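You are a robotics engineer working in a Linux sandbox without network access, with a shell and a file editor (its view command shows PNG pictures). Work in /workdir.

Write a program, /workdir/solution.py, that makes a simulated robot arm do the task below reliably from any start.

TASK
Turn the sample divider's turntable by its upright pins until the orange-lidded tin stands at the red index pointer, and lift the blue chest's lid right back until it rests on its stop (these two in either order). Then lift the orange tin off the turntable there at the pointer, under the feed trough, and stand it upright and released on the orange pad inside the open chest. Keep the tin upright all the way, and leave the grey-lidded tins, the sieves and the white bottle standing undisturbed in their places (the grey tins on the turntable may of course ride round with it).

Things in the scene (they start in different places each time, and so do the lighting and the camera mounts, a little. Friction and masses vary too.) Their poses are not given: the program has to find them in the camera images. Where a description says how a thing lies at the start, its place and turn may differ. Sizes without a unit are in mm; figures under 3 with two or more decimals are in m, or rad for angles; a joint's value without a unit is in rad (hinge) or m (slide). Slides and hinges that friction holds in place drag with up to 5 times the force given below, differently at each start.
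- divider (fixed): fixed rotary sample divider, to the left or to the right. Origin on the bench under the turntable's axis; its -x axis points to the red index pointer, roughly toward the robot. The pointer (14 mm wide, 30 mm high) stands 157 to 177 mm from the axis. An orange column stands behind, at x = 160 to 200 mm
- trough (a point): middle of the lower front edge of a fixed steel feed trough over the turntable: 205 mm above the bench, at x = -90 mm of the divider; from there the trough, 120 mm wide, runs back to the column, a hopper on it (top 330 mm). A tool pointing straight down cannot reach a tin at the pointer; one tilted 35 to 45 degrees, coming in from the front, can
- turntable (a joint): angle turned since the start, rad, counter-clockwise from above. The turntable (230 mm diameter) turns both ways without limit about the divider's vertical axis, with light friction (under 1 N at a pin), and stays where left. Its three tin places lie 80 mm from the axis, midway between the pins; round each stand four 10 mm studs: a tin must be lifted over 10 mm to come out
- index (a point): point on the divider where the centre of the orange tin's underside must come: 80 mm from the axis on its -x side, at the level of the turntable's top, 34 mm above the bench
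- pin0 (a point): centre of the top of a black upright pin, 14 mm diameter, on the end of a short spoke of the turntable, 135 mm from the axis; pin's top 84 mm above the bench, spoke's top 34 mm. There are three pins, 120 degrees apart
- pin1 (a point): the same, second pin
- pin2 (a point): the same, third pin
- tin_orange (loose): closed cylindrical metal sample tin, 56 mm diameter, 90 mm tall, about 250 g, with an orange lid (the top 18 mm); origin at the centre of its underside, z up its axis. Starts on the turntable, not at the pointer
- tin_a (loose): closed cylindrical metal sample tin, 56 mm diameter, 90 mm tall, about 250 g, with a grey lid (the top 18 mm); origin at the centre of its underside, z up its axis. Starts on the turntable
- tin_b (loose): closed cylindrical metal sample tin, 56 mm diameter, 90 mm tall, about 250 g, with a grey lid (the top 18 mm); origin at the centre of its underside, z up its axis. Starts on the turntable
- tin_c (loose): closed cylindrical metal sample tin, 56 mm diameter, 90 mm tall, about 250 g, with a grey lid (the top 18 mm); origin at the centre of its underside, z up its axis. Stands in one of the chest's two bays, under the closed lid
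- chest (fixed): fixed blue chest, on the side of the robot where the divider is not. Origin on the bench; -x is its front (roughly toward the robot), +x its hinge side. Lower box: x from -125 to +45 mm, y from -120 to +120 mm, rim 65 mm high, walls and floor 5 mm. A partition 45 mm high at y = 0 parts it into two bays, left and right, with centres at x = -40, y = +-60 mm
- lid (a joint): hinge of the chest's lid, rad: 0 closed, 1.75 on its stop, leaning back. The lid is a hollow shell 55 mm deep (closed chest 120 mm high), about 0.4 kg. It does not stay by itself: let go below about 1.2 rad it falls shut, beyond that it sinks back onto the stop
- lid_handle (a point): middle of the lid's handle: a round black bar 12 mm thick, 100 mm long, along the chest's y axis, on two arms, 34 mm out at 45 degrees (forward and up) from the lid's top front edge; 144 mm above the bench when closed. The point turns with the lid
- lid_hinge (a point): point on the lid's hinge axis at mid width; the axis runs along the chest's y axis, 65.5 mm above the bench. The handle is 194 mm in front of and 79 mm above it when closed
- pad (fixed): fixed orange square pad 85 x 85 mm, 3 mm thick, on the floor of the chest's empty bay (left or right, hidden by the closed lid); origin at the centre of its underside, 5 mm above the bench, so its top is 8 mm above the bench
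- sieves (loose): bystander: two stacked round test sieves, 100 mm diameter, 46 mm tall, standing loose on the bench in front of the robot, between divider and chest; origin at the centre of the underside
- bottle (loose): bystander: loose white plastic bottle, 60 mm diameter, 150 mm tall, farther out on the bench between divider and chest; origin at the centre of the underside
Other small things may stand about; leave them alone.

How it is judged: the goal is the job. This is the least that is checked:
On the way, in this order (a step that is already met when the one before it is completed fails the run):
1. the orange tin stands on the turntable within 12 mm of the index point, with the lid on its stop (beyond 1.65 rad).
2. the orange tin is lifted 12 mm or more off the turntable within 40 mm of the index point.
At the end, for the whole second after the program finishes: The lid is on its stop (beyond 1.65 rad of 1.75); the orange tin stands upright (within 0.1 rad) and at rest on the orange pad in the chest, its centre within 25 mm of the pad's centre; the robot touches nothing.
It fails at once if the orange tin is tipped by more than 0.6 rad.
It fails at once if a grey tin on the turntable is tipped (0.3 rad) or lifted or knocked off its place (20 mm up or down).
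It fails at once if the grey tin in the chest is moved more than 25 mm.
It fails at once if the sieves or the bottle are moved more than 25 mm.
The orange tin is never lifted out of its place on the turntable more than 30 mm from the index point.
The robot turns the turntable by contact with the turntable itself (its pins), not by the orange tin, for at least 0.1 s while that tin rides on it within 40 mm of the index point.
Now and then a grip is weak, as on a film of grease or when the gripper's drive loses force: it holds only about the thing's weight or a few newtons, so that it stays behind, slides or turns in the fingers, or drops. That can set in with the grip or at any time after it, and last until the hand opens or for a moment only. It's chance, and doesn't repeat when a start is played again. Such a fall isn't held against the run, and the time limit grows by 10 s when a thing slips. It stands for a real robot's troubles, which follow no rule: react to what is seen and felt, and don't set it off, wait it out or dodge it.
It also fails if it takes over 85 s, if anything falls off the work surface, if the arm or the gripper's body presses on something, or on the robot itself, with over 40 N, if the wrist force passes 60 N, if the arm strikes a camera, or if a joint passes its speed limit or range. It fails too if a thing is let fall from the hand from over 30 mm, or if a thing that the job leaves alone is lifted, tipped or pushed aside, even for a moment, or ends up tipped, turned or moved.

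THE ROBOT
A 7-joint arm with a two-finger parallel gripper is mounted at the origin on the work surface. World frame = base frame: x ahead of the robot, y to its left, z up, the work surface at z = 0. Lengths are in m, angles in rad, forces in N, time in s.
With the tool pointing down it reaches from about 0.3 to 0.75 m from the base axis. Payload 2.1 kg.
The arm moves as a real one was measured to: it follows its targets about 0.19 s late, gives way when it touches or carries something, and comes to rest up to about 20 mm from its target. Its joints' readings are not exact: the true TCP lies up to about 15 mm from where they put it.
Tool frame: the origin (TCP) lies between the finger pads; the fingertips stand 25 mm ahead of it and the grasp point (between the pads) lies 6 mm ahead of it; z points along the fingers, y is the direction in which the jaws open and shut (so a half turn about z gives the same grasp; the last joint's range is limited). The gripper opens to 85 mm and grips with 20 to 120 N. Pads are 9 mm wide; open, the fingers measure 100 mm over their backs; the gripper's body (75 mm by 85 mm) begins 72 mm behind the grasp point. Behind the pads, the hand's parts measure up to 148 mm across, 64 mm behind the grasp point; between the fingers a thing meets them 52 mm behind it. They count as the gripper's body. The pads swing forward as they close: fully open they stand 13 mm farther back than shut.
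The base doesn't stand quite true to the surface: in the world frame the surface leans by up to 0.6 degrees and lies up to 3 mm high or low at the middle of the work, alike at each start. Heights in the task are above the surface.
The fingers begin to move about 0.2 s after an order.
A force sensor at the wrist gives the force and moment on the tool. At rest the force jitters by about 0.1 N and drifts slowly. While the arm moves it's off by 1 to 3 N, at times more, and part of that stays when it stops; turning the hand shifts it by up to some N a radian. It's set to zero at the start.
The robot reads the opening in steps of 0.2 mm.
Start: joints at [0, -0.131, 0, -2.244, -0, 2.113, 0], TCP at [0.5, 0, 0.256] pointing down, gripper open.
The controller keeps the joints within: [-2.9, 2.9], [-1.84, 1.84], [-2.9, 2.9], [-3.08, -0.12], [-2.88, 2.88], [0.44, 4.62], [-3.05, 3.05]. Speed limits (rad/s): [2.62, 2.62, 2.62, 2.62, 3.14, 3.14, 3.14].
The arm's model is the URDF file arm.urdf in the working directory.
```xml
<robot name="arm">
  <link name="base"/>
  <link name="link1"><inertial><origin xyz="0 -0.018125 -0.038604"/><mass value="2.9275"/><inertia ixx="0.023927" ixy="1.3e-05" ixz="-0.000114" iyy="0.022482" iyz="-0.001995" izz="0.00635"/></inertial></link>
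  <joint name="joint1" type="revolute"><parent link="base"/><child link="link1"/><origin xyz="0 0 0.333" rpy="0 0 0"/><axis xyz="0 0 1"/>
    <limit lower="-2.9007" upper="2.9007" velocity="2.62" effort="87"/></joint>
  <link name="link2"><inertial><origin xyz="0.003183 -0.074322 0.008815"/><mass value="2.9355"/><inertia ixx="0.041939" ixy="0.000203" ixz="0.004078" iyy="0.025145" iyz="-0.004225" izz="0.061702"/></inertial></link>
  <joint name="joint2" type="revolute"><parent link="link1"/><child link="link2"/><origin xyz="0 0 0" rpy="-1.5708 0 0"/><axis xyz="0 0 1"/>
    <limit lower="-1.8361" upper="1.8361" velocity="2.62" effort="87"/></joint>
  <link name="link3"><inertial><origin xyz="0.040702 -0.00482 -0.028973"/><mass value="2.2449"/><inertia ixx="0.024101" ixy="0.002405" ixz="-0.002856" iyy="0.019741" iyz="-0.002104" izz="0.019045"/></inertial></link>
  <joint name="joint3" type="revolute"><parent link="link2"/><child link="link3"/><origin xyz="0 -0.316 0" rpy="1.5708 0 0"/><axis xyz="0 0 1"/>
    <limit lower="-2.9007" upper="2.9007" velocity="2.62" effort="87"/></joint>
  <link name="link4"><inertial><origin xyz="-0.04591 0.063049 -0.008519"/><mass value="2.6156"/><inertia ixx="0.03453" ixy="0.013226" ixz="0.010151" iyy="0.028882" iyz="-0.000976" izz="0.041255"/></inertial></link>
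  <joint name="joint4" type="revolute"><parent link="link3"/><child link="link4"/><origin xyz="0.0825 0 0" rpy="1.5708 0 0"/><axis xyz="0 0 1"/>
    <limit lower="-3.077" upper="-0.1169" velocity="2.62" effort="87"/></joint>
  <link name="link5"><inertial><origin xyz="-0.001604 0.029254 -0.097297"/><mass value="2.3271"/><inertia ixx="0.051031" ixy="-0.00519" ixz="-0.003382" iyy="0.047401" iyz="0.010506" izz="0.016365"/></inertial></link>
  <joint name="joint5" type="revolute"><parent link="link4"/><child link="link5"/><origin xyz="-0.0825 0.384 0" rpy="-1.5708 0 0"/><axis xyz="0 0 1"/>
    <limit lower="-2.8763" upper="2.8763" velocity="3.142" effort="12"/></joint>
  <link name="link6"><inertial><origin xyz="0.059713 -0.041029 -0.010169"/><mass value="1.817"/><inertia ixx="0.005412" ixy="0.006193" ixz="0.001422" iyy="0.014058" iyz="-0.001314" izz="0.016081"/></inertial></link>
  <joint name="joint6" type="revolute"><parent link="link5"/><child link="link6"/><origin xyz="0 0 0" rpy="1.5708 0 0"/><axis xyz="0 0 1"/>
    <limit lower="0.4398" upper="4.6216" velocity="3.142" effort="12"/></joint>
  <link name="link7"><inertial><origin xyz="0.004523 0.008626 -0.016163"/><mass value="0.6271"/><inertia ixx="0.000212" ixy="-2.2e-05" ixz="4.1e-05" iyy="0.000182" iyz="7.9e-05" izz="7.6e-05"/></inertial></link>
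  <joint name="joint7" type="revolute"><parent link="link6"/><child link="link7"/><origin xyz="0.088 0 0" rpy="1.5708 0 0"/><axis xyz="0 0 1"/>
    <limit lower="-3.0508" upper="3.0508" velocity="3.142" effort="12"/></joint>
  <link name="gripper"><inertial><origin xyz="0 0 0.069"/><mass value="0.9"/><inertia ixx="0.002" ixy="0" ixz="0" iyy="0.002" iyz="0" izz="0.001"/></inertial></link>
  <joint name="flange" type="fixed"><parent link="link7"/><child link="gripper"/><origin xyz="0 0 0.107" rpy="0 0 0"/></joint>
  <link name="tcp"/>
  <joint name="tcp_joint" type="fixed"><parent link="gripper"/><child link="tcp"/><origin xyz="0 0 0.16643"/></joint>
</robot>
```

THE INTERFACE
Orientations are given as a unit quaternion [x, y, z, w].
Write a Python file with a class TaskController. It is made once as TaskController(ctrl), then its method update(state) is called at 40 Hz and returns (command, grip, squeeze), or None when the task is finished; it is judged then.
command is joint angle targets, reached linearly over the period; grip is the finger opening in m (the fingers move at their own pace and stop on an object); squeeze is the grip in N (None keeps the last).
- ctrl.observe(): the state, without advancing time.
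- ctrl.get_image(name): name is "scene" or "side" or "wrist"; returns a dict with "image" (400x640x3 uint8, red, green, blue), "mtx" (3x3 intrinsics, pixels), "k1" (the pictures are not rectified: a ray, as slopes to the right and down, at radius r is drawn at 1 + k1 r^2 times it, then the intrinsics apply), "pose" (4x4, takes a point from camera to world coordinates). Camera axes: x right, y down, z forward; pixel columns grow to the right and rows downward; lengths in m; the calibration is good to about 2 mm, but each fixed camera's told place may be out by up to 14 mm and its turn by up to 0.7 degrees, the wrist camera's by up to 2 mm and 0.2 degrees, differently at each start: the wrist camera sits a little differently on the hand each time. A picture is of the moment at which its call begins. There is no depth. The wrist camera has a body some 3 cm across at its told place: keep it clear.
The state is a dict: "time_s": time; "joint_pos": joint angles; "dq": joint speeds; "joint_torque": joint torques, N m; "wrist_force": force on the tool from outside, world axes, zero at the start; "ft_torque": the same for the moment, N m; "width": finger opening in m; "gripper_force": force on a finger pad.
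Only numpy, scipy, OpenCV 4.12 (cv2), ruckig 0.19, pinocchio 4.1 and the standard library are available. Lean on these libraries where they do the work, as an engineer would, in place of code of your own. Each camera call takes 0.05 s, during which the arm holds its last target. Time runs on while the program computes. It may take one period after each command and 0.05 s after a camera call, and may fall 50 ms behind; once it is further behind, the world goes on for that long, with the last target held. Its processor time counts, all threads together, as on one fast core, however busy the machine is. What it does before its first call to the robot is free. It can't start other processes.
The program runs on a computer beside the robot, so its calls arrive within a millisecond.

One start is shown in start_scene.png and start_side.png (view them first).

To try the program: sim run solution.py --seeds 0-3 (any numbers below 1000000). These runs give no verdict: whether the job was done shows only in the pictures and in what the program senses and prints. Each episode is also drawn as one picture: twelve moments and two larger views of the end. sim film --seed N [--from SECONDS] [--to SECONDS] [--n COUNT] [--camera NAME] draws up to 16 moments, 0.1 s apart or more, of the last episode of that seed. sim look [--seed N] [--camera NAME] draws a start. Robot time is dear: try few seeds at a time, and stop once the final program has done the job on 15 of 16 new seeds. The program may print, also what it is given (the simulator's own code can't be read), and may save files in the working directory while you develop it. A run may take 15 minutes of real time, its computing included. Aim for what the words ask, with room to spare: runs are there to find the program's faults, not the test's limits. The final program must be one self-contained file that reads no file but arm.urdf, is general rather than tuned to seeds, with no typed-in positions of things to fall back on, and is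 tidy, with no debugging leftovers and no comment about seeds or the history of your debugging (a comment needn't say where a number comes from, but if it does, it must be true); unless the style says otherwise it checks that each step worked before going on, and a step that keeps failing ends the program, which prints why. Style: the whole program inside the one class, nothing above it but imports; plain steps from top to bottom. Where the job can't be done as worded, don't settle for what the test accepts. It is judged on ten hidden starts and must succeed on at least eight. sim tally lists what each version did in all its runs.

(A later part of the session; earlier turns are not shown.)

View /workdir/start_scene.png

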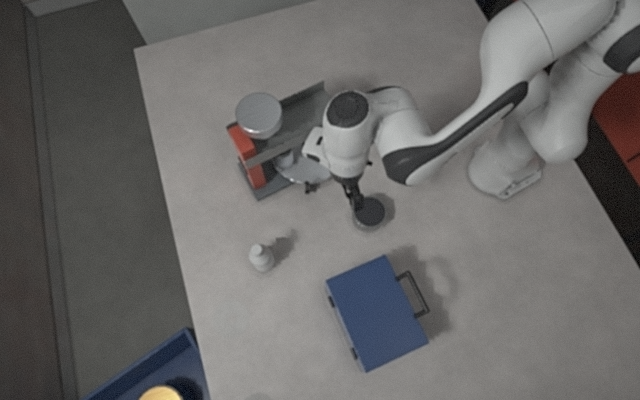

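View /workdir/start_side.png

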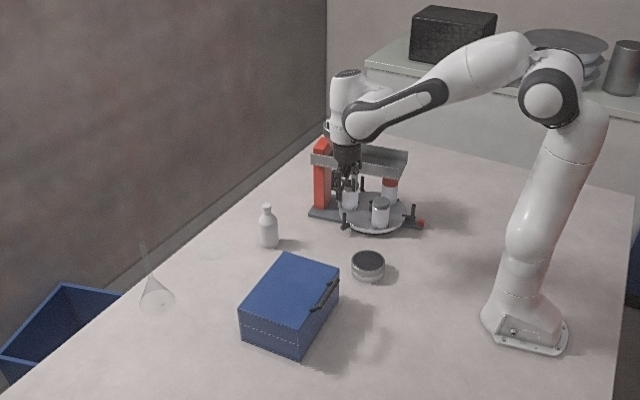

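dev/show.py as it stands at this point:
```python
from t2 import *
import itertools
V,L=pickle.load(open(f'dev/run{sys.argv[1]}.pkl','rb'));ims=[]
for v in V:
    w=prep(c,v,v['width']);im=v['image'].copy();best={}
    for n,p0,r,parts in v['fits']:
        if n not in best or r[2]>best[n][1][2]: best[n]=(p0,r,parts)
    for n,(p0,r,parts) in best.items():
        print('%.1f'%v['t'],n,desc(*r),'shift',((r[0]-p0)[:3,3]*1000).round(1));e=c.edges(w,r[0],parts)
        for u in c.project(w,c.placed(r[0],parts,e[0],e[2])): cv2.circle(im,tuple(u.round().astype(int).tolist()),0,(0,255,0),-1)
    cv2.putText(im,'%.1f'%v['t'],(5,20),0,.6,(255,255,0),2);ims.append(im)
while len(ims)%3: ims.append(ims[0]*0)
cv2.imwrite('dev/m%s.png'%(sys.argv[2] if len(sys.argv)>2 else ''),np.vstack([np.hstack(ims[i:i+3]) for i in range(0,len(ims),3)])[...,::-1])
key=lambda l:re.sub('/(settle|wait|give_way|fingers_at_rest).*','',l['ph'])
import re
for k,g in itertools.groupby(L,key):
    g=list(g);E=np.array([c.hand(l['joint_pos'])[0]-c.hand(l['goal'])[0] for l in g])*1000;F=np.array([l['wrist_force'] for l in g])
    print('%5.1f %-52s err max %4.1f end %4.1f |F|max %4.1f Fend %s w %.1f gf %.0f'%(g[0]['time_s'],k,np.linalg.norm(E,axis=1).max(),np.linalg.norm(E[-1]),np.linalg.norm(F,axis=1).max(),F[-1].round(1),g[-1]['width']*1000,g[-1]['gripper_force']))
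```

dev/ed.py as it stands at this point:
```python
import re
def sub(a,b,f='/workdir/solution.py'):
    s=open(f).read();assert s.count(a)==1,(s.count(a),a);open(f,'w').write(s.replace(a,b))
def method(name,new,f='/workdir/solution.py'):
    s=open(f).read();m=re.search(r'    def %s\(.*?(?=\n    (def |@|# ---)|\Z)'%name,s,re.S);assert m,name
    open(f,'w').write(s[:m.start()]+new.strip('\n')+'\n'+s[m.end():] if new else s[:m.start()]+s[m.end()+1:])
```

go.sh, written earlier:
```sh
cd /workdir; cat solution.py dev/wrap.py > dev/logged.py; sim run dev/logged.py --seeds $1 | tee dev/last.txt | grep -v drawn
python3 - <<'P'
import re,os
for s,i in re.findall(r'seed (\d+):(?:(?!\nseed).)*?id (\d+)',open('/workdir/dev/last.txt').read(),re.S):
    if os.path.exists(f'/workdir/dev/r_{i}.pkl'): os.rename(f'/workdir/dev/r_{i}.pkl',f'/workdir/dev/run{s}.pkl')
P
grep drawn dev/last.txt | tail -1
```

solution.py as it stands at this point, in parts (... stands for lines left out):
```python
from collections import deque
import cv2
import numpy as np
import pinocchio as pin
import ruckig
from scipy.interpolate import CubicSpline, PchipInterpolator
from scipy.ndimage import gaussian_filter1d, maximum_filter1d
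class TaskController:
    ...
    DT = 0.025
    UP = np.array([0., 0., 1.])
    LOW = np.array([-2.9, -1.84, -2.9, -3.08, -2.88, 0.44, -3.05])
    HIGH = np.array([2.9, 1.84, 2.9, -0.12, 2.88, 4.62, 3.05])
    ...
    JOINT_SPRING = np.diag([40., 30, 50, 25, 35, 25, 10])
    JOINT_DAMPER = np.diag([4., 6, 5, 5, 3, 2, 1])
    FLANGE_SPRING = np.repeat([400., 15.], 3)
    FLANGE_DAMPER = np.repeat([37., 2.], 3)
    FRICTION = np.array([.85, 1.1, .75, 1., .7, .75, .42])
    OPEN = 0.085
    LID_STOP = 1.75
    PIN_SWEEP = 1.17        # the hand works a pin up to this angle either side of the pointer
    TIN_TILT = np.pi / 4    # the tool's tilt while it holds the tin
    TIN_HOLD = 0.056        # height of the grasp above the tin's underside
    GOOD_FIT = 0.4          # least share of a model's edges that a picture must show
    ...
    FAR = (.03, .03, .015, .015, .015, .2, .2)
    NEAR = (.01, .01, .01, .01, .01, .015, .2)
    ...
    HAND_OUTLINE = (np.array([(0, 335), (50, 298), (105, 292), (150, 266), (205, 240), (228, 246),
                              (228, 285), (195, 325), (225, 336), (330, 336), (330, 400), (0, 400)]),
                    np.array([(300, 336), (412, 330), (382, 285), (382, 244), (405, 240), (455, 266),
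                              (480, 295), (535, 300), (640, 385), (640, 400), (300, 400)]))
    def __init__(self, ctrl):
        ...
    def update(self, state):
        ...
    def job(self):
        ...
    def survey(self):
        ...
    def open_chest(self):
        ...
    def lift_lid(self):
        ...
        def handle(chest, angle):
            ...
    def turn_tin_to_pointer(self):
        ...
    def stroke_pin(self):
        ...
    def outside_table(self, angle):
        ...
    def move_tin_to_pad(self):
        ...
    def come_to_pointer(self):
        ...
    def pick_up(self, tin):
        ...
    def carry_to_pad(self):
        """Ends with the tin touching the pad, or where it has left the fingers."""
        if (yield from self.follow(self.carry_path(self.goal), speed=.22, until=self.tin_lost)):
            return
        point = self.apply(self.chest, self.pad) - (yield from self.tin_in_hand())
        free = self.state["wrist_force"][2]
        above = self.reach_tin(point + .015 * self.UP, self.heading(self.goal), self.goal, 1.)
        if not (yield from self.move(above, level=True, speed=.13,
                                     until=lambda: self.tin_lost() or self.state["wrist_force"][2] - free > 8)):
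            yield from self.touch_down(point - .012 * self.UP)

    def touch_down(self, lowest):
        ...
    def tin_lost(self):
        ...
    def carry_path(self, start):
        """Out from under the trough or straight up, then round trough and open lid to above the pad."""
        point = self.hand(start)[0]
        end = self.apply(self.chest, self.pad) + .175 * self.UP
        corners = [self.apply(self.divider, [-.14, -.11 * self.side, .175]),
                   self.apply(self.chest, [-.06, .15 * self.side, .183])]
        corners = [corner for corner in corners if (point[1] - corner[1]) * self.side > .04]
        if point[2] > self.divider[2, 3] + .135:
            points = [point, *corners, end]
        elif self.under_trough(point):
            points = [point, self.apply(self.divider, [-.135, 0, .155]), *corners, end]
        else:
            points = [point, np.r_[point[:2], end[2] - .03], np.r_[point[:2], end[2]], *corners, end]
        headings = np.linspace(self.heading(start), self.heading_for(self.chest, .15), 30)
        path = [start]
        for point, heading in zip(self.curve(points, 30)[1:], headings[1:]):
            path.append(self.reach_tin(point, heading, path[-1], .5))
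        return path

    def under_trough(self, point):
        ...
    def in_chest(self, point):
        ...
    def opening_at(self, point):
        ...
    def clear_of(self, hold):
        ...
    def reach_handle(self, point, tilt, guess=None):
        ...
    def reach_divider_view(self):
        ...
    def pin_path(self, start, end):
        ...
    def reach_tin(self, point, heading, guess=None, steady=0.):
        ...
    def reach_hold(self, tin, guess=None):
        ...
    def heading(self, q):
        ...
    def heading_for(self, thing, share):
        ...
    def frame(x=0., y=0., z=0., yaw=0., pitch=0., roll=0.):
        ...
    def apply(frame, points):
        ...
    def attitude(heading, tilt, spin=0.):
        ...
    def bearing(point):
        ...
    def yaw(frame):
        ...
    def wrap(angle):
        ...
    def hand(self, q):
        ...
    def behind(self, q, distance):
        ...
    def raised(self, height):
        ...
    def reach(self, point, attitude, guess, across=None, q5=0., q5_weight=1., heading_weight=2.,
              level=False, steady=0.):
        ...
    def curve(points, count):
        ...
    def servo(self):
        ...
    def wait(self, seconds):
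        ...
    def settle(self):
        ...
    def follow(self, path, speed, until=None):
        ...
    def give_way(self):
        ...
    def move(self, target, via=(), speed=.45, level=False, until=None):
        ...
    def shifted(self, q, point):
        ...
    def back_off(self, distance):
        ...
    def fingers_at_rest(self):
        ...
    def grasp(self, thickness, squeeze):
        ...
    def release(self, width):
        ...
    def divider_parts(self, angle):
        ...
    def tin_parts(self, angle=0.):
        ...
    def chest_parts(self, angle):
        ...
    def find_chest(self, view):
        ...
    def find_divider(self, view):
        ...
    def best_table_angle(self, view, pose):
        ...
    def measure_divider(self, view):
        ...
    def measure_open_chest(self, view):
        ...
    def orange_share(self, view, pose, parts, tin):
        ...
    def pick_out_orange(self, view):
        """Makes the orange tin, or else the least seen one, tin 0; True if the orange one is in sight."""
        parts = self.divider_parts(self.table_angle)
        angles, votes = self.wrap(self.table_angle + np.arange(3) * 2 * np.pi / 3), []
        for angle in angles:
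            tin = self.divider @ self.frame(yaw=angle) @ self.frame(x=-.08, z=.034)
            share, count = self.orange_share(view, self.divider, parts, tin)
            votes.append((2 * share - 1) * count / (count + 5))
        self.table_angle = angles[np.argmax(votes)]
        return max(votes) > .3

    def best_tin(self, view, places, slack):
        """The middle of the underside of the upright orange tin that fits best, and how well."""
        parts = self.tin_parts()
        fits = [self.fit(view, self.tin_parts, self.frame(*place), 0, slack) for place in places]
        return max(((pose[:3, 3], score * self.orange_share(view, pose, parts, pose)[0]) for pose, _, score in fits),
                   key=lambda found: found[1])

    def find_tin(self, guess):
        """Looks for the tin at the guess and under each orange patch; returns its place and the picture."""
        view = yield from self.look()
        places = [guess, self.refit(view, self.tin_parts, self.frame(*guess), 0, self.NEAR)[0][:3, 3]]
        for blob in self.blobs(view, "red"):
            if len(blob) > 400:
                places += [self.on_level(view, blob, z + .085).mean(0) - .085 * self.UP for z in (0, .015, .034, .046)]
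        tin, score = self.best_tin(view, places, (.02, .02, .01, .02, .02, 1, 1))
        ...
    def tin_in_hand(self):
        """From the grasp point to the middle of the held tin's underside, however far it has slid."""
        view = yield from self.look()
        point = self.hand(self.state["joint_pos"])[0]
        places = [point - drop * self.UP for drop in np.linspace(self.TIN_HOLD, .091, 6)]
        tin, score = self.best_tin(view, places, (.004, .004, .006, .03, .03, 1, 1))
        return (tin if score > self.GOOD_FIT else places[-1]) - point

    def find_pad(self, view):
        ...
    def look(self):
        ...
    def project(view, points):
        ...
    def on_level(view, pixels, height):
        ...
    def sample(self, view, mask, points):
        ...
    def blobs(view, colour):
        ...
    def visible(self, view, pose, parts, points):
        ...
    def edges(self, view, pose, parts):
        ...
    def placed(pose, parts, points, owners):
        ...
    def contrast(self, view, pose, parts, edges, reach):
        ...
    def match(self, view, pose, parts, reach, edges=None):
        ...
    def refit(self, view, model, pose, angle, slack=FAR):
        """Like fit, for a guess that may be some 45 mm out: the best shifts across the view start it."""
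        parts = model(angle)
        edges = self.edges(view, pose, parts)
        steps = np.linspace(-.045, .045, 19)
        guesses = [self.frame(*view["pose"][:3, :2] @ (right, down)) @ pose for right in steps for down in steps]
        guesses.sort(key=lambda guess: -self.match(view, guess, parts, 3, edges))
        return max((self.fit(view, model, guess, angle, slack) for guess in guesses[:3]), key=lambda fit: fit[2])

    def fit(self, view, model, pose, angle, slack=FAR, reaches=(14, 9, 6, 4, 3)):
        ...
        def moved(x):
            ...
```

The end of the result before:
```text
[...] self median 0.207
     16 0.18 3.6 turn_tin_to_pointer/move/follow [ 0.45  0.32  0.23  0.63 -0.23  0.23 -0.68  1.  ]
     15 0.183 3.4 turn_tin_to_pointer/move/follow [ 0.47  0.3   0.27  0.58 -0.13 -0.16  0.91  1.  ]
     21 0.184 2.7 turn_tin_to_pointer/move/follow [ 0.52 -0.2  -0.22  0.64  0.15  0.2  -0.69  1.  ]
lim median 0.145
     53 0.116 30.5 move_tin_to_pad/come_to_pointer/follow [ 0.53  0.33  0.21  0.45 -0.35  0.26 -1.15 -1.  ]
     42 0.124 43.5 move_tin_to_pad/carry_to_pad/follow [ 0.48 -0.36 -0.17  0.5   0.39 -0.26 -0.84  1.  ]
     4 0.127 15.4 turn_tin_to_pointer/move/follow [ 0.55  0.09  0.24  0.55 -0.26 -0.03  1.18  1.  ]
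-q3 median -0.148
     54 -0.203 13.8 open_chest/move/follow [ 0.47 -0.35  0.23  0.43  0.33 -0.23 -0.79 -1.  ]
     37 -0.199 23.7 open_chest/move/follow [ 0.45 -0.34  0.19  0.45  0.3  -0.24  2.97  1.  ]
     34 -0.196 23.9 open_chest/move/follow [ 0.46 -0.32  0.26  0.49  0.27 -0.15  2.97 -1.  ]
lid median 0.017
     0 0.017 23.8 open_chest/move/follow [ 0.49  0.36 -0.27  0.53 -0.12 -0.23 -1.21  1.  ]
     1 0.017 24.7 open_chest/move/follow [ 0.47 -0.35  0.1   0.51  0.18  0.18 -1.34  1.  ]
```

```bash
cd /workdir; bash dev/go.sh 2-7
```

```text
seed 2: ran (49.5 s, 3.27 s of it while the program computed)
  peaks (forces smoothed over 0.04 s; joint_speed as a share of its limit): {'wrist_N': 13.31, 'joint_speed': 0.63}
  printed:
    id 1799218577821273278
    4.5 div [571.6   168.111   3.082] moved 33 yaw -0.18 ang -1.103
    14.3 div [570.988 168.974   2.235] moved 1 yaw -0.17 ang -0.015
    31.0 pad [ 519.359 -348.424   20.524]
    34.6 div [578.792 167.199  11.   ] moved 12 yaw -0.18 ang -0.013
    37.6 tin [503.391 182.635  39.66 ] rel [  0.529   0.846 -59.023] 0.70 gf 74
    38.8 tin [501.947 183.265  57.946] rel [ -0.027   1.042 -59.105] 0.75 gf 74
    43.1 tin [ 520.062 -346.058  136.448] rel [  0.15    1.175 -58.687] 0.76 gf 74
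    47.7 tin [ 520.64  -347.261   16.455] rel [   1.673    3.094 -155.285] 0.80 gf 0
    47.7 pad [ 518.914 -348.145   19.928]
    Done: the orange tin stands on the pad in the open chest.
seed 3: ran (50.85 s, 3.25 s of it while the program computed)
  peaks (forces smoothed over 0.04 s; joint_speed as a share of its limit): {'wrist_N': 12.67, 'joint_speed': 0.64}
  printed:
    id 1799218577705313693
    5.2 div [ 525.721 -260.125    5.107] moved 9 yaw 0.00 ang -1.104
    15.1 div [ 525.217 -261.027    4.733] moved 1 yaw -0.00 ang 0.007
    32.0 pad [577.27  240.516  16.265]
    35.9 div [ 534.217 -248.784   12.165] moved 17 yaw 0.01 ang 0.007
    38.8 tin [ 456.633 -251.827   42.014] rel [  0.622  -0.195 -57.083] 0.67 gf 74
    40.0 tin [ 455.779 -251.77    60.675] rel [  0.449  -0.245 -57.367] 0.64 gf 74
    44.5 tin [578.28  239.592 133.164] rel [  0.147  -0.12  -57.284] 0.67 gf 74
    49.1 tin [579.796 243.22   14.216] rel [   1.818    1.591 -153.5  ] 0.79 gf 0
    49.1 pad [577.344 243.539  17.484]
    Done: the orange tin stands on the pad in the open chest.
seed 4: ran (49.23 s, 3.31 s of it while the program computed)
  peaks (forces smoothed over 0.04 s; joint_speed as a share of its limit): {'wrist_N': 14.45, 'joint_speed': 0.63}
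  printed:
    id 1799218577553226105
    4.5 div [537.653 360.208  -2.295] moved 40 yaw -0.18 ang -1.110
    14.7 div [536.257 360.66   -2.946] moved 2 yaw -0.17 ang 0.018
    30.9 pad [ 517.088 -242.112   17.709]
    34.1 div [546.65  357.289   7.819] moved 15 yaw -0.18 ang 0.016
    37.0 tin [470.55  370.071  37.392] rel [  0.43   -0.03  -58.488] 0.65 gf 73
    38.2 tin [469.208 370.15   55.581] rel [ -0.409   0.115 -58.487] 0.71 gf 73
    42.7 tin [ 517.259 -240.812  133.732] rel [ -0.178   0.332 -58.577] 0.67 gf 73
    47.4 tin [ 520.321 -242.056   13.071] rel [   1.644    1.448 -155.205] 0.75 gf 0
    47.4 pad [ 516.735 -241.917   17.095]
    Done: the orange tin stands on the pad in the open chest.
seed 5: ran (52.04 s, 3.39 s of it while the program computed)
  peaks (forces smoothed over 0.04 s; joint_speed as a share of its limit): {'wrist_N': 10.36, 'joint_speed': 0.55}
  printed:
    id 1799218577325202587
    6.3 div [ 525.331 -244.971    3.8  ] moved 8 yaw -0.11 ang -1.100
    16.4 div [ 524.735 -245.744    3.233] moved 1 yaw -0.12 ang 0.002
    34.6 pad [426.422 198.535  11.899]
    37.3 div [ 531.839 -232.039    9.016] moved 16 yaw -0.10 ang 0.001
    40.3 tin [ 457.984 -225.299   40.177] rel [  3.237  -0.121 -56.354] 0.49 gf 73
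    41.5 tin [ 457.009 -225.103   59.442] rel [  2.678  -0.216 -56.309] 0.61 gf 73
    45.5 tin [427.589 200.295 129.866] rel [  1.985   2.56  -56.882] 0.69 gf 73
    50.2 tin [425.881 201.327   8.514] rel [   0.059    5.454 -153.974] 0.78 gf 0
    50.2 pad [424.88  197.048  11.831]
    Done: the orange tin stands on the pad in the open chest.
seed 6: ran (52.04 s, 2.97 s of it while the program computed)
  peaks (forces smoothed over 0.04 s; joint_speed as a share of its limit): {'wrist_N': 13.83, 'joint_speed': 0.62}
  printed:
    id 1799218644995069725
    5.0 div [567.31  120.181   4.871] moved 31 yaw -0.06 ang 0.638
    14.8 div [565.006 119.189   3.58 ] moved 3 yaw -0.06 ang -0.015
    33.6 pad [ 513.718 -296.038   19.73 ]
    37.0 div [574.418 117.439  12.331] moved 13 yaw -0.07 ang -0.018
    39.9 tin [496.4   124.409  39.309] rel [ -0.696   0.792 -59.292] 0.60 gf 73
    41.0 tin [495.769 124.682  58.798] rel [ -1.081   0.868 -59.398] 0.58 gf 73
    45.6 tin [ 512.929 -293.46   135.612] rel [ -1.448   1.638 -58.684] 0.70 gf 73
    50.3 tin [ 517.076 -295.588   14.459] rel [   0.737    3.286 -156.07 ] 0.76 gf 0
    50.3 pad [ 514.893 -296.057   19.277]
    Done: the orange tin stands on the pad in the open chest.
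seed 7: ran (47.37 s, 3.44 s of it while the program computed)
  peaks (forces smoothed over 0.04 s; joint_speed as a share of its limit): {'wrist_N': 12.36, 'joint_speed': 0.62}
  printed:
    id 1799218646490097921
    4.6 div [ 598.17  -186.671    4.669] moved 14 yaw -0.14 ang 0.839
    14.8 div [ 597.422 -187.281    4.644] moved 1 yaw -0.14 ang 0.013
    30.6 pad [547.625 143.518  17.226]
    33.3 div [ 606.311 -173.843   13.247] moved 18 yaw -0.12 ang 0.013
    36.2 tin [ 529.786 -167.273   42.978] rel [  1.469  -0.815 -57.244] 0.47 gf 73
    37.4 tin [ 529.513 -167.475   60.35 ] rel [  1.698  -1.203 -58.789] 0.45 gf 74
    40.9 tin [548.153 142.204 134.374] rel [  0.839  -0.452 -57.388] 0.52 gf 73
    45.6 tin [552.423 146.767  12.564] rel [   3.922    1.191 -155.059] 0.82 gf 0
    45.6 pad [546.044 144.709  16.545]
    Done: the orange tin stands on the pad in the open chest.
6 run
seed 7 drawn, picture: /workdir/pics/film_26_7.png
```

```bash
cd /workdir; python3 dev/show.py 7 | cut -c1-150
```

View /workdir/dev/m.png

```text
1.4 <lambda> [594.6 183.    4.9] rpy [-0.018 -0.008  0.085] ang 0.000 score 0.72 shift [-3.2  8.8  4.9]
1.4 divider_parts [ 609.  -194.5    9.7] rpy [ 0.    -0.005 -0.165] ang 0.852 score 0.71 shift [-0.7 -0.5  9.7]
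4.6 divider_parts [ 598.2 -186.7    4.7] rpy [-0.003  0.002 -0.135] ang 0.839 score 0.73 shift [-5.3  3.1  3.5]
10.6 divider_parts [ 601.8 -189.4    5.9] rpy [-0.011 -0.    -0.131] ang -0.056 score 0.71 shift [ 3.6 -2.7  1.3]
14.8 divider_parts [ 597.4 -187.3    4.6] rpy [-0.001  0.003 -0.138] ang 0.013 score 0.74 shift [-1.   4.4 -0. ]
17.6 <lambda> [585.5 198.7   4.5] rpy [-0.014 -0.011  0.091] ang 0.000 score 0.84 shift [-2.4  1.8 -3.5]
17.6 chest_parts [593.8 219.   19.1] rpy [-0.017 -0.009  0.089] ang 1.798 score 0.22 shift [-5.8 -3.2  2.5]
19.3 <lambda> [581.6 202.7  10.3] rpy [-0.002 -0.015  0.101] ang 0.000 score 0.68 shift [-2.6 -0.6  4.2]
28.5 <lambda> [625.5 235.8  12.7] rpy [-0.013 -0.012  0.068] ang 0.000 score 0.37 shift [-0.4  4.1 -5.9]
28.5 chest_parts [587.6 199.8   7.9] rpy [-0.007 -0.017  0.091] ang 1.729 score 0.75 shift [ 2.7 -3.7  2.1]
30.6 chest_parts [580.8 207.7  10.8] rpy [ 0.013 -0.021  0.112] ang 1.739 score 0.83 shift [-2.3 -1.4  7.3]
33.3 divider_parts [ 606.3 -173.8   13.2] rpy [ 0.015 -0.023 -0.121] ang 0.013 score 0.72 shift [ 2.1 -0.9  0. ]
33.3 tin_parts [ 528.3 -166.1   43.8] rpy [ 0.015 -0.023 -0.108] ang 0.000 score 0.70 shift [ 2.4 -0.5 -1.6]
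36.2 tin_parts [ 529.8 -167.3   43. ] rpy [ 0.015 -0.011 -0.006] ang 0.000 score 0.64 shift [ 1.5 -0.8 -1.2]
37.4 tin_parts [ 528.2 -167.1   61.7] rpy [ 0.014 -0.001  0.004] ang 0.000 score 0.63 shift [ 0.4 -0.8 -1.5]
40.9 tin_parts [548.4 142.2 133.9] rpy [ 0.016 -0.013 -0.014] ang 0.000 score 0.90 shift [ 1.1 -0.4  5.2]
45.6 tin_parts [552.6 146.8  12.4] rpy [ 0.015 -0.005  0.003] ang 0.000 score 0.89 shift [-9.1  0.6 12.4]
45.6 chest_parts [579.  209.1  10.7] rpy [ 0.021 -0.022  0.116] ang 1.746 score 0.84 shift [0.5 1.7 4.3]
  0.0 survey/move/follow/follow                            err max  4.3 end  2.8 |F|max  3.1 Fend [0.1 0.  0.2] w 85.0 gf 0
  1.1 survey/look/look                                     err max  3.2 end  1.1 |F|max  0.4 Fend [-0.1 -0.3 -0. ] w 85.0 gf 0
  1.4 turn_tin_to_pointer/move/follow/follow               err max  2.5 end  1.6 |F|max  2.8 Fend [-0.4  0.  -0.5] w 85.0 gf 0
  4.4 turn_tin_to_pointer/look/look                        err max  2.4 end  2.4 |F|max  1.0 Fend [-0.7  0.1  0.5] w 85.0 gf 0
  4.6 turn_tin_to_pointer/stroke_pin/move/follow/follow    err max  3.2 end  0.5 |F|max  2.4 Fend [-0.5  0.2 -0.2] w 49.9 gf 0
  7.4 turn_tin_to_pointer/stroke_pin/grasp/grasp           err max  1.2 end  1.2 |F|max  8.0 Fend [-1.6  0.9  2. ] w 12.9 gf 21
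  8.5 turn_tin_to_pointer/stroke_pin/follow/follow         err max  6.1 end  4.8 |F|max  6.7 Fend [-4.2 -0.1 -0.3] w 12.9 gf 20
 10.4 turn_tin_to_pointer/stroke_pin/look/look             err max  5.0 end  5.0 |F|max  4.4 Fend [-4.3  0.3 -0.3] w 12.9 gf 20
 10.6 turn_tin_to_pointer/stroke_pin/follow/follow         err max  6.0 end  5.3 |F|max  5.1 Fend [-4.4  0.1  0.4] w 12.9 gf 20
 11.6 turn_tin_to_pointer/stroke_pin                       err max  5.3 end  5.3 |F|max  4.6 Fend [-4.5  0.2  0.2] w 12.9 gf 20
 11.8 turn_tin_to_pointer/stroke_pin/release               err max  0.2 end  0.2 |F|max  4.6 Fend [-0.4 -0.1  0. ] w 44.9 gf 0
 12.3 turn_tin_to_pointer/stroke_pin/back_off/move/follow/follow err max  1.9 end  0.5 |F|max  1.3 Fend [-0.7 -0.2  0.1] w 44.9 gf 0
 13.4 turn_tin_to_pointer/move/follow/follow               err max  5.0 end  1.3 |F|max  4.5 Fend [-0.6  0.4  0.5] w 85.0 gf 0
 14.7 turn_tin_to_pointer/look/look                        err max  1.3 end  1.2 |F|max  0.8 Fend [-0.6 -0.2  0.1] w 85.0 gf 0
 14.8 open_chest/move/follow/follow                        err max  4.1 end  2.4 |F|max  4.2 Fend [-0.7  0.8  0. ] w 85.0 gf 0
 17.4 open_chest/look/look                                 err max  2.5 end  1.5 |F|max  1.5 Fend [-1.1  0.2 -0.3] w 85.0 gf 0
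 17.6 open_chest/lift_lid/move/follow/follow               err max  3.4 end  1.7 |F|max  3.6 Fend [-1.1 -0.4 -0.6] w 49.9 gf 0
 19.2 open_chest/lift_lid/look/look                        err max  1.6 end  0.6 |F|max  1.2 Fend [-0.9 -0.  -0.3] w 49.9 gf 0
 19.3 open_chest/lift_lid/move/follow/follow               err max  1.7 end  0.3 |F|max  2.1 Fend [-1.2  0.1 -0.4] w 49.9 gf 0
 20.7 open_chest/lift_lid/grasp/grasp                      err max  3.8 end  3.5 |F|max  9.8 Fend [-6.3 -1.2 -0.5] w 10.0 gf 31
 21.9 open_chest/lift_lid/follow/follow                    err max 10.8 end  7.9 |F|max 18.3 Fend [-9.5  1.3  4. ] w 10.0 gf 31
 25.2 open_chest/lift_lid                                  err max  8.1 end  8.1 |F|max 10.6 Fend [-9.5  1.5  3.3] w 10.0 gf 31
 25.5 open_chest/lift_lid/release                          err max  0.4 end  0.4 |F|max 10.4 Fend [-1.1  0.3 -0.1] w 36.0 gf 0
 26.1 open_chest/lift_lid/back_off/move/follow/follow      err max  2.0 end  1.3 |F|max  2.1 Fend [-1.1 -0.  -0. ] w 36.0 gf 0
 27.1 open_chest/move/follow/follow                        err max  3.9 end  2.0 |F|max  3.5 Fend [-0.9  0.5  0.3] w 85.0 gf 0
 28.4 open_chest/look/look                                 err max  1.9 end  1.9 |F|max  1.4 Fend [-0.9  0.1 -0.4] w 85.0 gf 0
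 28.5 move_tin_to_pad/come_to_pointer/move/follow/follow   err max  2.3 end  1.3 |F|max  2.6 Fend [-0.6 -0.   0.1] w 85.0 gf 0
 30.5 move_tin_to_pad/come_to_pointer/look/look            err max  1.3 end  1.3 |F|max  0.8 Fend [-0.5  0.1  0.3] w 85.0 gf 0
 30.6 move_tin_to_pad/come_to_pointer/follow/follow        err max  2.6 end  0.4 |F|max  3.3 Fend [-0.7 -0.2  0.3] w 85.0 gf 0
 33.1 move_tin_to_pad/come_to_pointer/look/look            err max  0.7 end  0.7 |F|max  0.7 Fend [-0.6 -0.1  0.1] w 85.0 gf 0
 33.3 move_tin_to_pad/pick_up/move/follow/follow           err max  1.2 end  0.7 |F|max  2.0 Fend [-0.4  0.  -0. ] w 85.0 gf 0
 35.0 move_tin_to_pad/pick_up/grasp/grasp                  err max  0.7 end  0.6 |F|max  2.5 Fend [-0.4 -0.3  0.2] w 53.4 gf 73
 36.1 move_tin_to_pad/pick_up/tin_in_hand/look/look        err max  0.6 end  0.6 |F|max  0.5 Fend [-0.2 -0.3  0.2] w 53.4 gf 73
 36.2 move_tin_to_pad/pick_up/move/follow/follow           err max  5.3 end  0.8 |F|max  3.0 Fend [-0.2 -0.3 -2.2] w 53.4 gf 74
 37.3 move_tin_to_pad/pick_up/tin_in_hand/look/look        err max  0.9 end  0.9 |F|max  2.9 Fend [-0.3 -0.1 -2.7] w 53.4 gf 74
 37.4 move_tin_to_pad/carry_to_pad/follow/follow           err max  2.8 end  0.7 |F|max  3.4 Fend [-0.9  0.1 -2.3] w 53.4 gf 73
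 40.7 move_tin_to_pad/carry_to_pad/tin_in_hand/look/look   err max  1.0 end  1.0 |F|max  2.7 Fend [-0.5 -0.  -2.3] w 53.4 gf 73
 40.9 move_tin_to_pad/carry_to_pad/move/follow/follow      err max  1.9 end  0.9 |F|max  3.5 Fend [-0.9 -0.2 -2.8] w 53.4 gf 73
 42.3 move_tin_to_pad/carry_to_pad/touch_down              err max  0.9 end  0.8 |F|max  3.1 Fend [-0.9 -0.2 -2.6] w 53.4 gf 73
 42.5 move_tin_to_pad/carry_to_pad/touch_down/move/follow/follow err max  3.5 end  3.5 |F|max  2.9 Fend [-1.4 -0.3  1. ] w 53.4 gf 74
 43.7 move_tin_to_pad/release                              err max  2.7 end  2.7 |F|max  3.7 Fend [-0.5 -0.2  0.5] w 71.9 gf 0
 44.2 move_tin_to_pad/move/follow/follow                   err max  3.3 end  0.8 |F|max  2.1 Fend [-0.5 -0.   0.9] w 71.9 gf 0
 45.4 move_tin_to_pad/find_tin/look/look                   err max  0.7 end  0.7 |F|max  0.8 Fend [-0.7 -0.1  0.1] w 71.9 gf 0
 45.6                                                      err max  0.7 end  0.7 |F|max  0.6 Fend [-0.6 -0.2  0.1] w 71.9 gf 0
```

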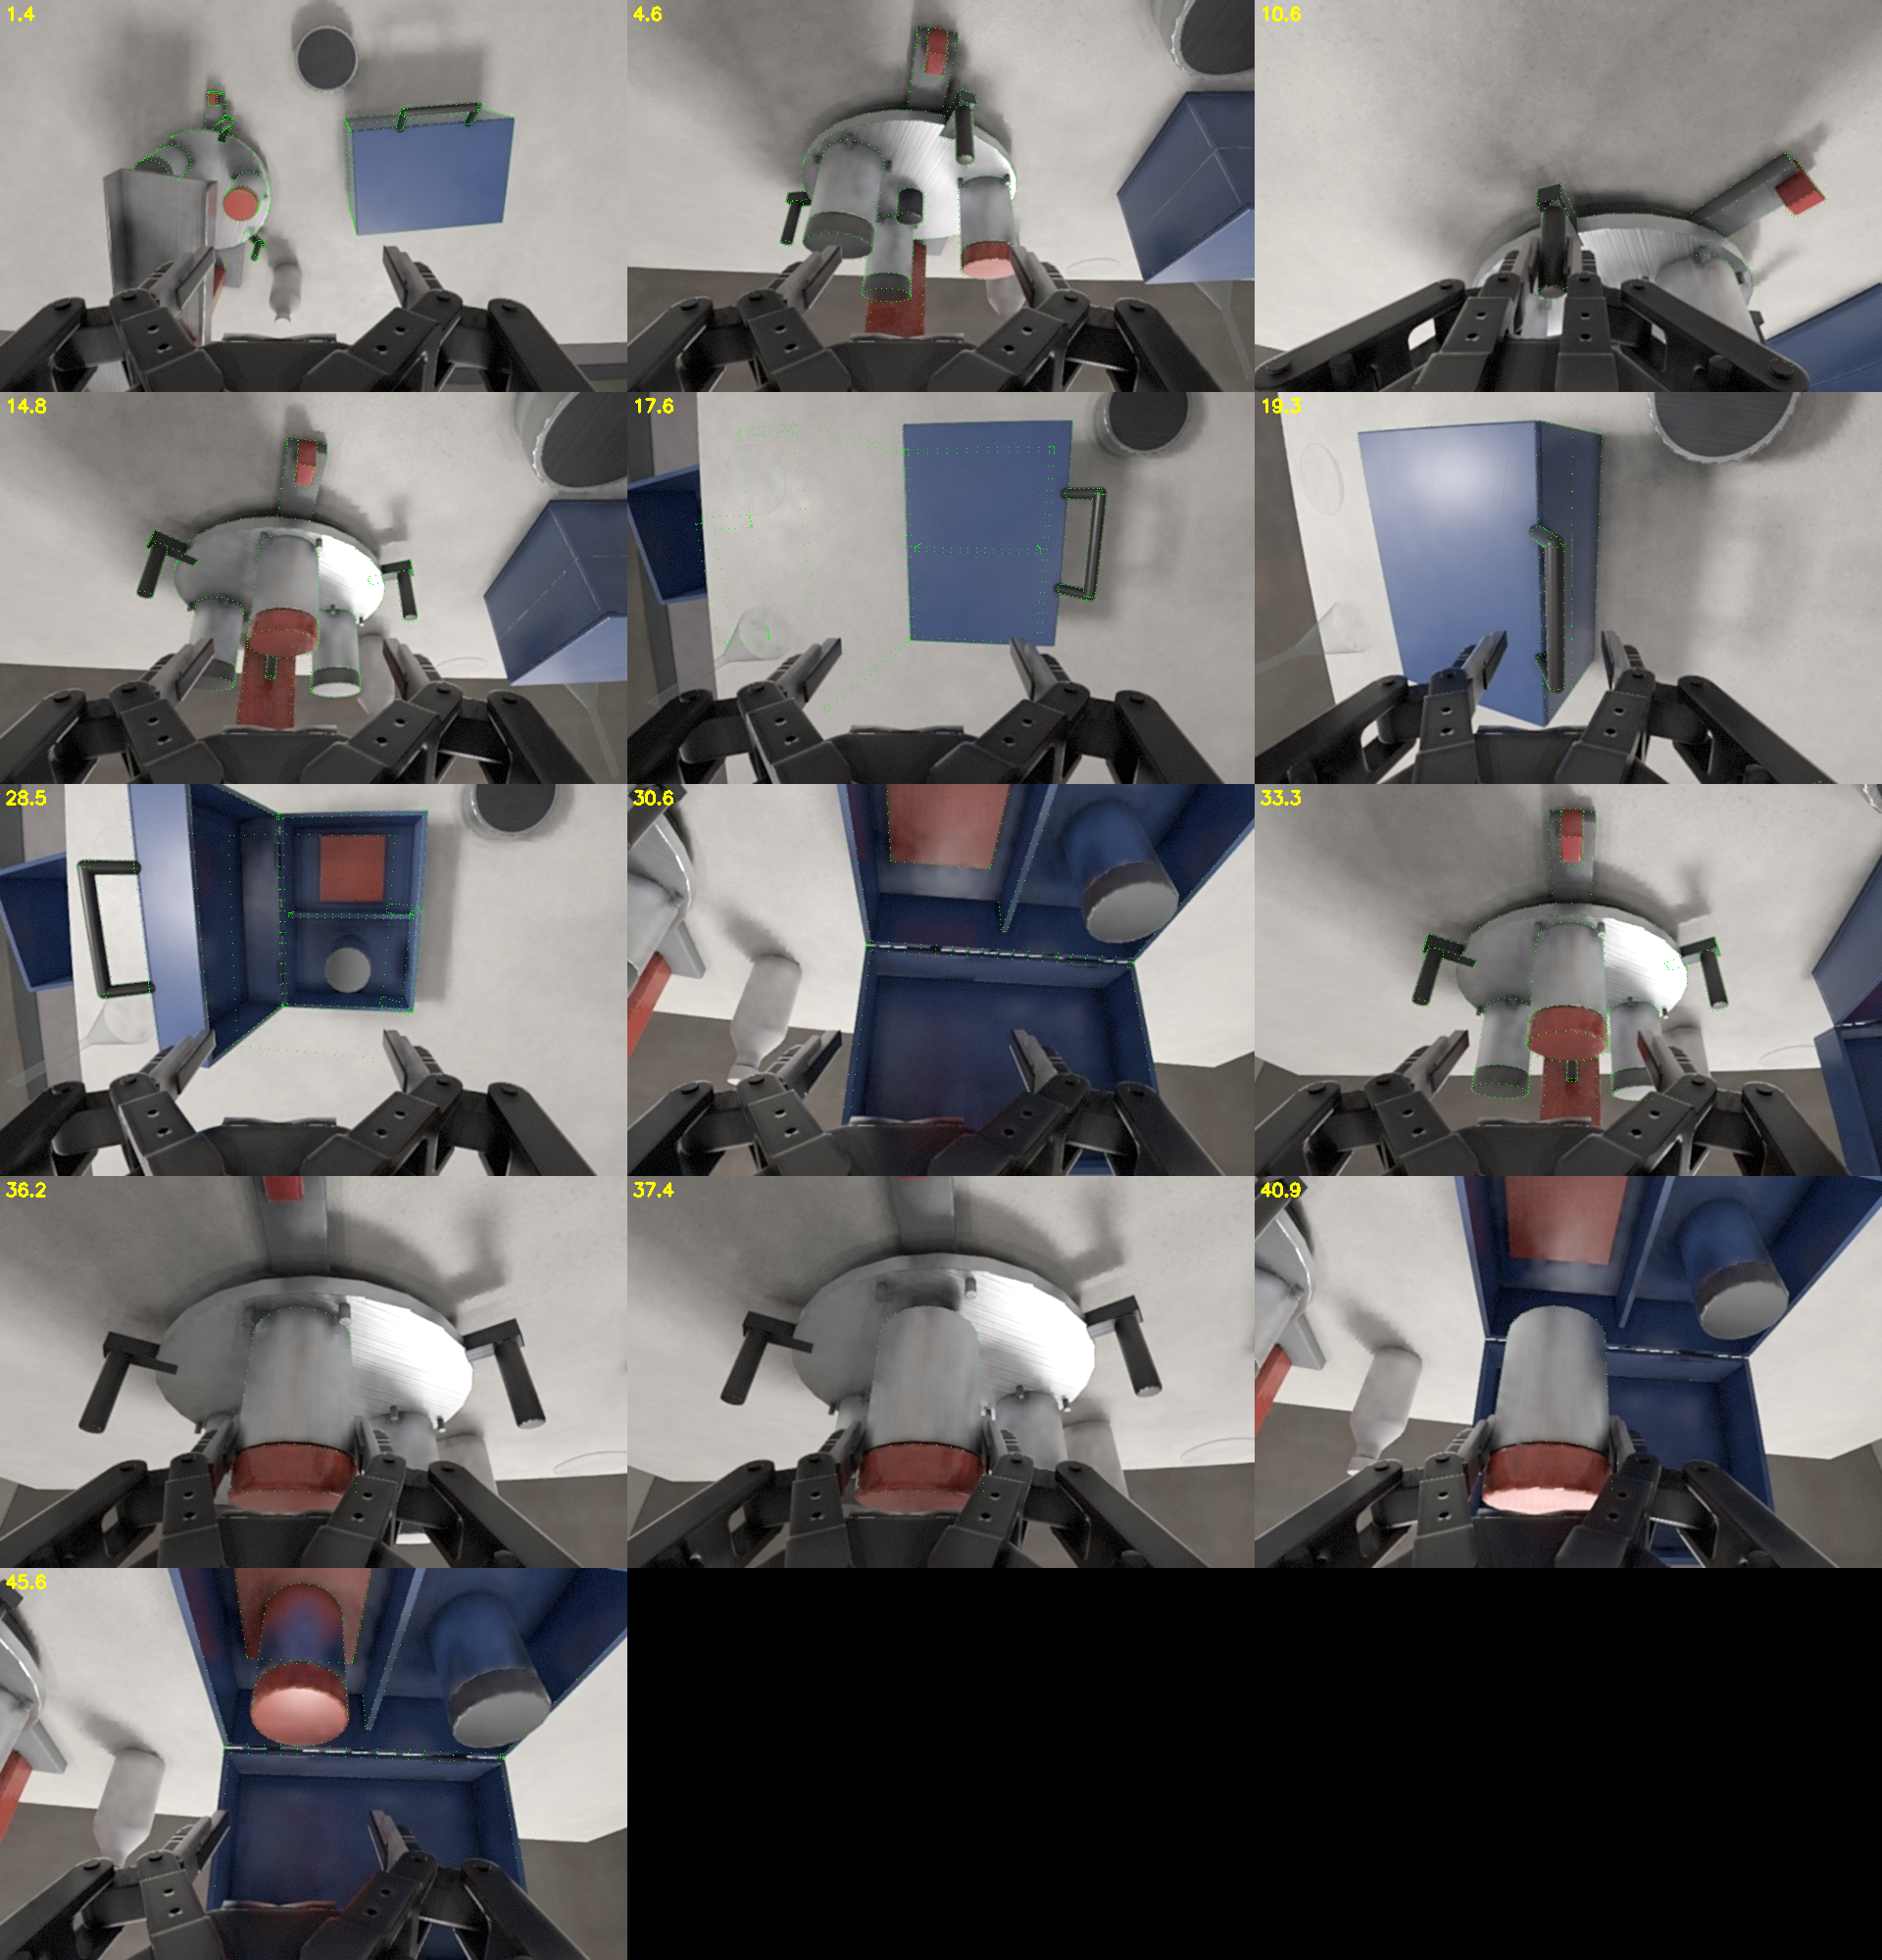

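```bash
cd /workdir; cat > dev/e6.py <<'E'
from ed import *
sub("votes.append((2 * share - 1) * count / (count + 5))","votes.append((share - .25) * count / (count + 5))")
sub("return max(votes) > .3","return max(votes) > .12")
method('best_tin','''
    def best_tin(self, view, places, slack):
        """The middle of the underside of the upright orange tin that fits best, and how well."""
        found = []
        for place in places:
            pose, _, score = self.fit(view, self.tin_parts, self.frame(*place), 0, slack)
            share, _ = self.orange_share(view, pose, self.tin_parts(), pose)
            found.append((pose[:3, 3], score * min(1, share / .6)))
        return max(found, key=lambda tin: tin[1])
''')
sub("""        point = self.apply(self.chest, self.pad) - (yield from self.tin_in_hand())
""","""        pad = self.apply(self.chest, self.pad)
        point = pad - (yield from self.tin_in_hand())
""")
sub("yield from self.touch_down(point - .012 * self.UP)","yield from self.touch_down(np.r_[point[:2], pad[2] + self.TIN_HOLD - .012])")
sub("""        return (tin if score > self.GOOD_FIT else places[-1]) - point""","""        return (tin if score > self.GOOD_FIT else places[-1]) - point""")
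sub('''"""From the grasp point to the middle of the held tin's underside, however far it has slid."""''','''"""From the grasp point to the held tin's underside; if it is not made out, as far as it can slide."""''')
sub("""        steps = np.linspace(-.045, .045, 19)
""","""        steps = np.arange(-1, 1.001, .005 / (slack[0] + .03)) * (slack[0] + .03)
""")
sub("for a guess that may be some 45 mm out: the best shifts across the view start it.","for a guess made in another posture: the best shifts across the view start it.")
sub("+ .175 * self.UP","+ .18 * self.UP")
sub(".15 * self.side, .183]",".15 * self.side, .19]")
E
cd dev; python3 e6.py; cd ..; bash dev/go.sh 8-15
```

```text
seed 8: ran (51.24 s, 4.24 s of it while the program computed)
  peaks (forces smoothed over 0.04 s; joint_speed as a share of its limit): {'wrist_N': 13.38, 'joint_speed': 0.63}
  printed:
    id 1799218771633683288
    4.6 div [557.412 223.323   4.054] moved 35 yaw 0.10 ang 0.785
    15.0 div [556.012 223.815   3.36 ] moved 2 yaw 0.11 ang 0.012
    32.4 pad [ 567.288 -285.442   20.294]
    35.9 div [564.062 222.441  11.656] moved 12 yaw 0.10 ang 0.010
    39.0 tin [486.306 212.867  39.613] rel [ -1.28   -0.652 -58.415] 0.71 gf 73
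    40.2 tin [485.329 212.704  58.224] rel [ -1.676  -0.528 -58.482] 0.78 gf 74
    44.7 tin [ 566.7   -284.161  140.367] rel [ -1.06    0.094 -59.459] 0.71 gf 74
    49.4 tin [ 568.732 -284.368   15.768] rel [  -1.098    2.353 -155.349] 0.87 gf 0
    49.4 pad [ 564.623 -285.161   18.947]
    Done: the orange tin stands on the pad in the open chest.
seed 9: ran (49.65 s, 3.98 s of it while the program computed)
  peaks (forces smoothed over 0.04 s; joint_speed as a share of its limit): {'wrist_N': 9.04, 'joint_speed': 0.64}
  printed:
    id 1799218771710016197
    4.6 div [ 545.621 -299.657    5.05 ] moved 9 yaw 0.08 ang 0.633
    14.2 div [ 545.503 -300.244    4.837] moved 1 yaw 0.08 ang -0.011
    30.8 pad [581.14  231.907  16.58 ]
    34.5 div [ 552.669 -287.144   11.674] moved 16 yaw 0.10 ang -0.005
    37.5 tin [ 475.335 -294.658   41.954] rel [  0.705   1.002 -57.312] 0.63 gf 73
    38.7 tin [ 474.447 -294.368   60.951] rel [  0.491   0.796 -56.672] 0.71 gf 74
    43.1 tin [581.98  231.861 138.952] rel [  0.615   1.271 -57.41 ] 0.86 gf 74
    47.8 tin [583.928 234.963  12.94 ] rel [   1.676    3.216 -154.212] 0.79 gf 0
    47.8 pad [579.132 232.914  16.777]
    Done: the orange tin stands on the pad in the open chest.
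seed 10: ran (54.43 s, 4.26 s of it while the program computed)
  peaks (forces smoothed over 0.04 s; joint_speed as a share of its limit): {'wrist_N': 10.35, 'joint_speed': 0.57}
  printed:
    id 1799218771577517808
    4.5 div [569.647 232.542   1.582] moved 35 yaw -0.16 ang -0.978
    14.6 div [568.293 234.492   0.76 ] moved 3 yaw -0.15 ang -0.009
    31.9 pad [ 471.241 -361.892   16.195]
    37.8 div [577.086 232.407   9.945] moved 13 yaw -0.16 ang -0.014
    40.9 tin [500.261 244.447  40.49 ] rel [ -0.16   -1.173 -57.225] 0.72 gf 73
    42.1 tin [499.862 244.193  58.465] rel [ -0.272  -1.167 -58.412] 0.82 gf 73
    48.0 tin [ 471.667 -362.89   137.264] rel [ -0.335  -1.356 -58.519] 0.73 gf 73
    52.7 tin [ 472.089 -359.421   12.662] rel [  -1.48     1.529 -155.504] 0.89 gf 0
    52.7 pad [ 474.796 -362.032   16.39 ]
    Done: the orange tin stands on the pad in the open chest.
seed 11: ran (52.11 s, 4.13 s of it while the program computed)
  peaks (forces smoothed over 0.04 s; joint_speed as a share of its limit): {'wrist_N': 12.87, 'joint_speed': 0.6}
  printed:
    id 1799218771524666060
    4.8 div [442.204 333.36   -1.787] moved 39 yaw -0.20 ang -0.910
    14.9 div [440.749 333.735  -2.76 ] moved 2 yaw -0.19 ang 0.010
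    32.2 pad [ 471.394 -308.702   20.471]
    36.2 div [451.567 332.229   8.402] moved 16 yaw -0.20 ang 0.009
    39.3 tin [375.734 347.965  39.015] rel [  0.246   1.127 -57.686] 0.67 gf 73
    40.5 tin [374.581 348.35   56.842] rel [ -0.223   1.384 -58.127] 0.79 gf 73
    45.4 tin [ 473.064 -307.061  141.181] rel [  1.091   0.991 -58.728] 0.76 gf 73
    50.2 tin [ 474.321 -307.854   15.47 ] rel [   3.149    3.5   -155.3  ] 0.85 gf 0
    50.2 pad [ 471.208 -309.275   19.401]
    Done: the orange tin stands on the pad in the open chest.
seed 12: ran (62.34 s, 4.42 s of it while the program computed)
  peaks (forces smoothed over 0.04 s; joint_speed as a share of its limit): {'wrist_N': 10.64, 'joint_speed': 0.58}
  printed:
    id 1799218842775201237
    4.5 div [ 589.602 -217.028    5.301] moved 15 yaw -0.16 ang 0.721
    14.9 div [ 589.576 -217.889    4.587] moved 1 yaw -0.16 ang 0.004
    32.3 pad [553.357 428.369  15.778]
    37.0 div [ 599.233 -204.767   13.284] moved 18 yaw -0.14 ang 0.007
    40.2 tin [ 522.729 -196.132   42.073] rel [  0.131  -0.671 -57.904] 0.84 gf 7
    41.4 tin [ 522.259 -195.708   42.829] rel [ -0.36   -0.237 -76.933] 0.85 gf 7
    45.0 tin [ 526.418 -195.835   41.847] rel [  62.488  -14.975 -116.312] 0.87 gf 0
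    The tin is not on the pad yet: picking it up again.
    46.2 tin [ 525.762 -195.139   41.936] rel [  58.77   -12.147 -114.935] 0.87 gf 0
    48.9 tin [ 523.726 -195.151   42.3  ] rel [ -2.107   0.276 -56.13 ] 0.84 gf 73
    50.1 tin [ 522.928 -194.976   61.205] rel [ -2.428   0.287 -56.298] 0.84 gf 73
    56.0 tin [551.18  427.601 138.224] rel [ -2.653  -0.206 -56.366] 0.93 gf 73
    60.5 tin [556.376 428.817  12.219] rel [  -0.204   -1.085 -153.104] 0.86 gf 0
    60.5 pad [554.764 429.556  16.92 ]
    Done: the orange tin stands on the pad in the open chest.
seed 13: ran (54.03 s, 4.13 s of it while the program computed)
  peaks (forces smoothed over 0.04 s; joint_speed as a share of its limit): {'wrist_N': 10.23, 'joint_speed': 0.64}
  printed:
    id 1799218843873774773
    5.2 div [ 518.656 -278.694    5.393] moved 8 yaw -0.12 ang 0.700
    15.8 div [ 517.742 -278.86     4.868] moved 1 yaw -0.12 ang 0.001
    33.9 pad [616.633 246.206  16.567]
    38.3 div [ 526.896 -266.631   11.915] moved 17 yaw -0.11 ang 0.001
    41.3 tin [ 452.271 -258.69    42.609] rel [  2.695   0.668 -56.653] 0.76 gf 73
    42.5 tin [ 451.083 -258.099   61.241] rel [  2.023   0.687 -56.729] 0.81 gf 73
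    47.6 tin [619.853 246.452 137.833] rel [  2.479   1.08  -57.574] 0.87 gf 73
    52.2 tin [617.443 246.504  14.611] rel [   2.524    1.004 -153.12 ] 0.81 gf 0
    52.2 pad [618.529 248.438  18.431]
    Done: the orange tin stands on the pad in the open chest.
seed 14: ran (58.77 s, 5.34 s of it while the program computed)
  peaks (forces smoothed over 0.04 s; joint_speed as a share of its limit): {'wrist_N': 4.73, 'joint_speed': 0.57}
  printed:
    id 1799218847088607504
    5.1 div [ 475.399 -313.493    5.693] moved 7 yaw 0.12 ang -0.921
    14.8 div [ 474.981 -313.718    5.77 ] moved 0 yaw 0.11 ang -0.003
    23.3 div [ 474.947 -313.754    5.759] moved 0 yaw 0.11 ang -0.011
    31.8 div [ 475.019 -313.762    5.759] moved 0 yaw 0.11 ang -0.008
    40.1 div [ 475.039 -313.762    5.768] moved 0 yaw 0.11 ang -0.009
    48.5 div [ 475.085 -313.798    5.739] moved 0 yaw 0.11 ang -0.008
    56.8 div [ 475.053 -313.779    5.745] moved 0 yaw 0.11 ang -0.008
    Stopped at 56.8 s: the orange tin does not come to the pointer
seed 15: ran (51.53 s, 4.03 s of it while the program computed)
  peaks (forces smoothed over 0.04 s; joint_speed as a share of its limit): {'wrist_N': 10.43, 'joint_speed': 0.65}
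  printed:
    id 1799218848262976766
    4.7 div [473.941 330.84   -0.555] moved 40 yaw -0.20 ang -0.999
    15.0 div [472.617 330.928  -1.039] moved 1 yaw -0.19 ang -0.016
    32.3 pad [ 569.976 -236.833   18.51 ]
    36.2 div [482.284 329.529   9.727] moved 15 yaw -0.20 ang -0.018
    39.3 tin [407.079 344.974  38.565] rel [  0.745  -1.485 -59.177] 0.74 gf 73
    40.5 tin [405.649 344.943  56.08 ] rel [  0.076  -1.373 -59.067] 0.77 gf 74
    45.1 tin [ 569.095 -236.778  139.553] rel [ -1.055  -0.977 -58.177] 0.91 gf 74
    49.6 tin [ 573.797 -236.811   15.478] rel [   2.883   -0.137 -156.039] 0.82 gf 0
    49.6 pad [ 568.624 -236.644   19.402]
    Done: the orange tin stands on the pad in the open chest.
8 run
seed 15 drawn, picture: /workdir/pics/film_34_15.png
```

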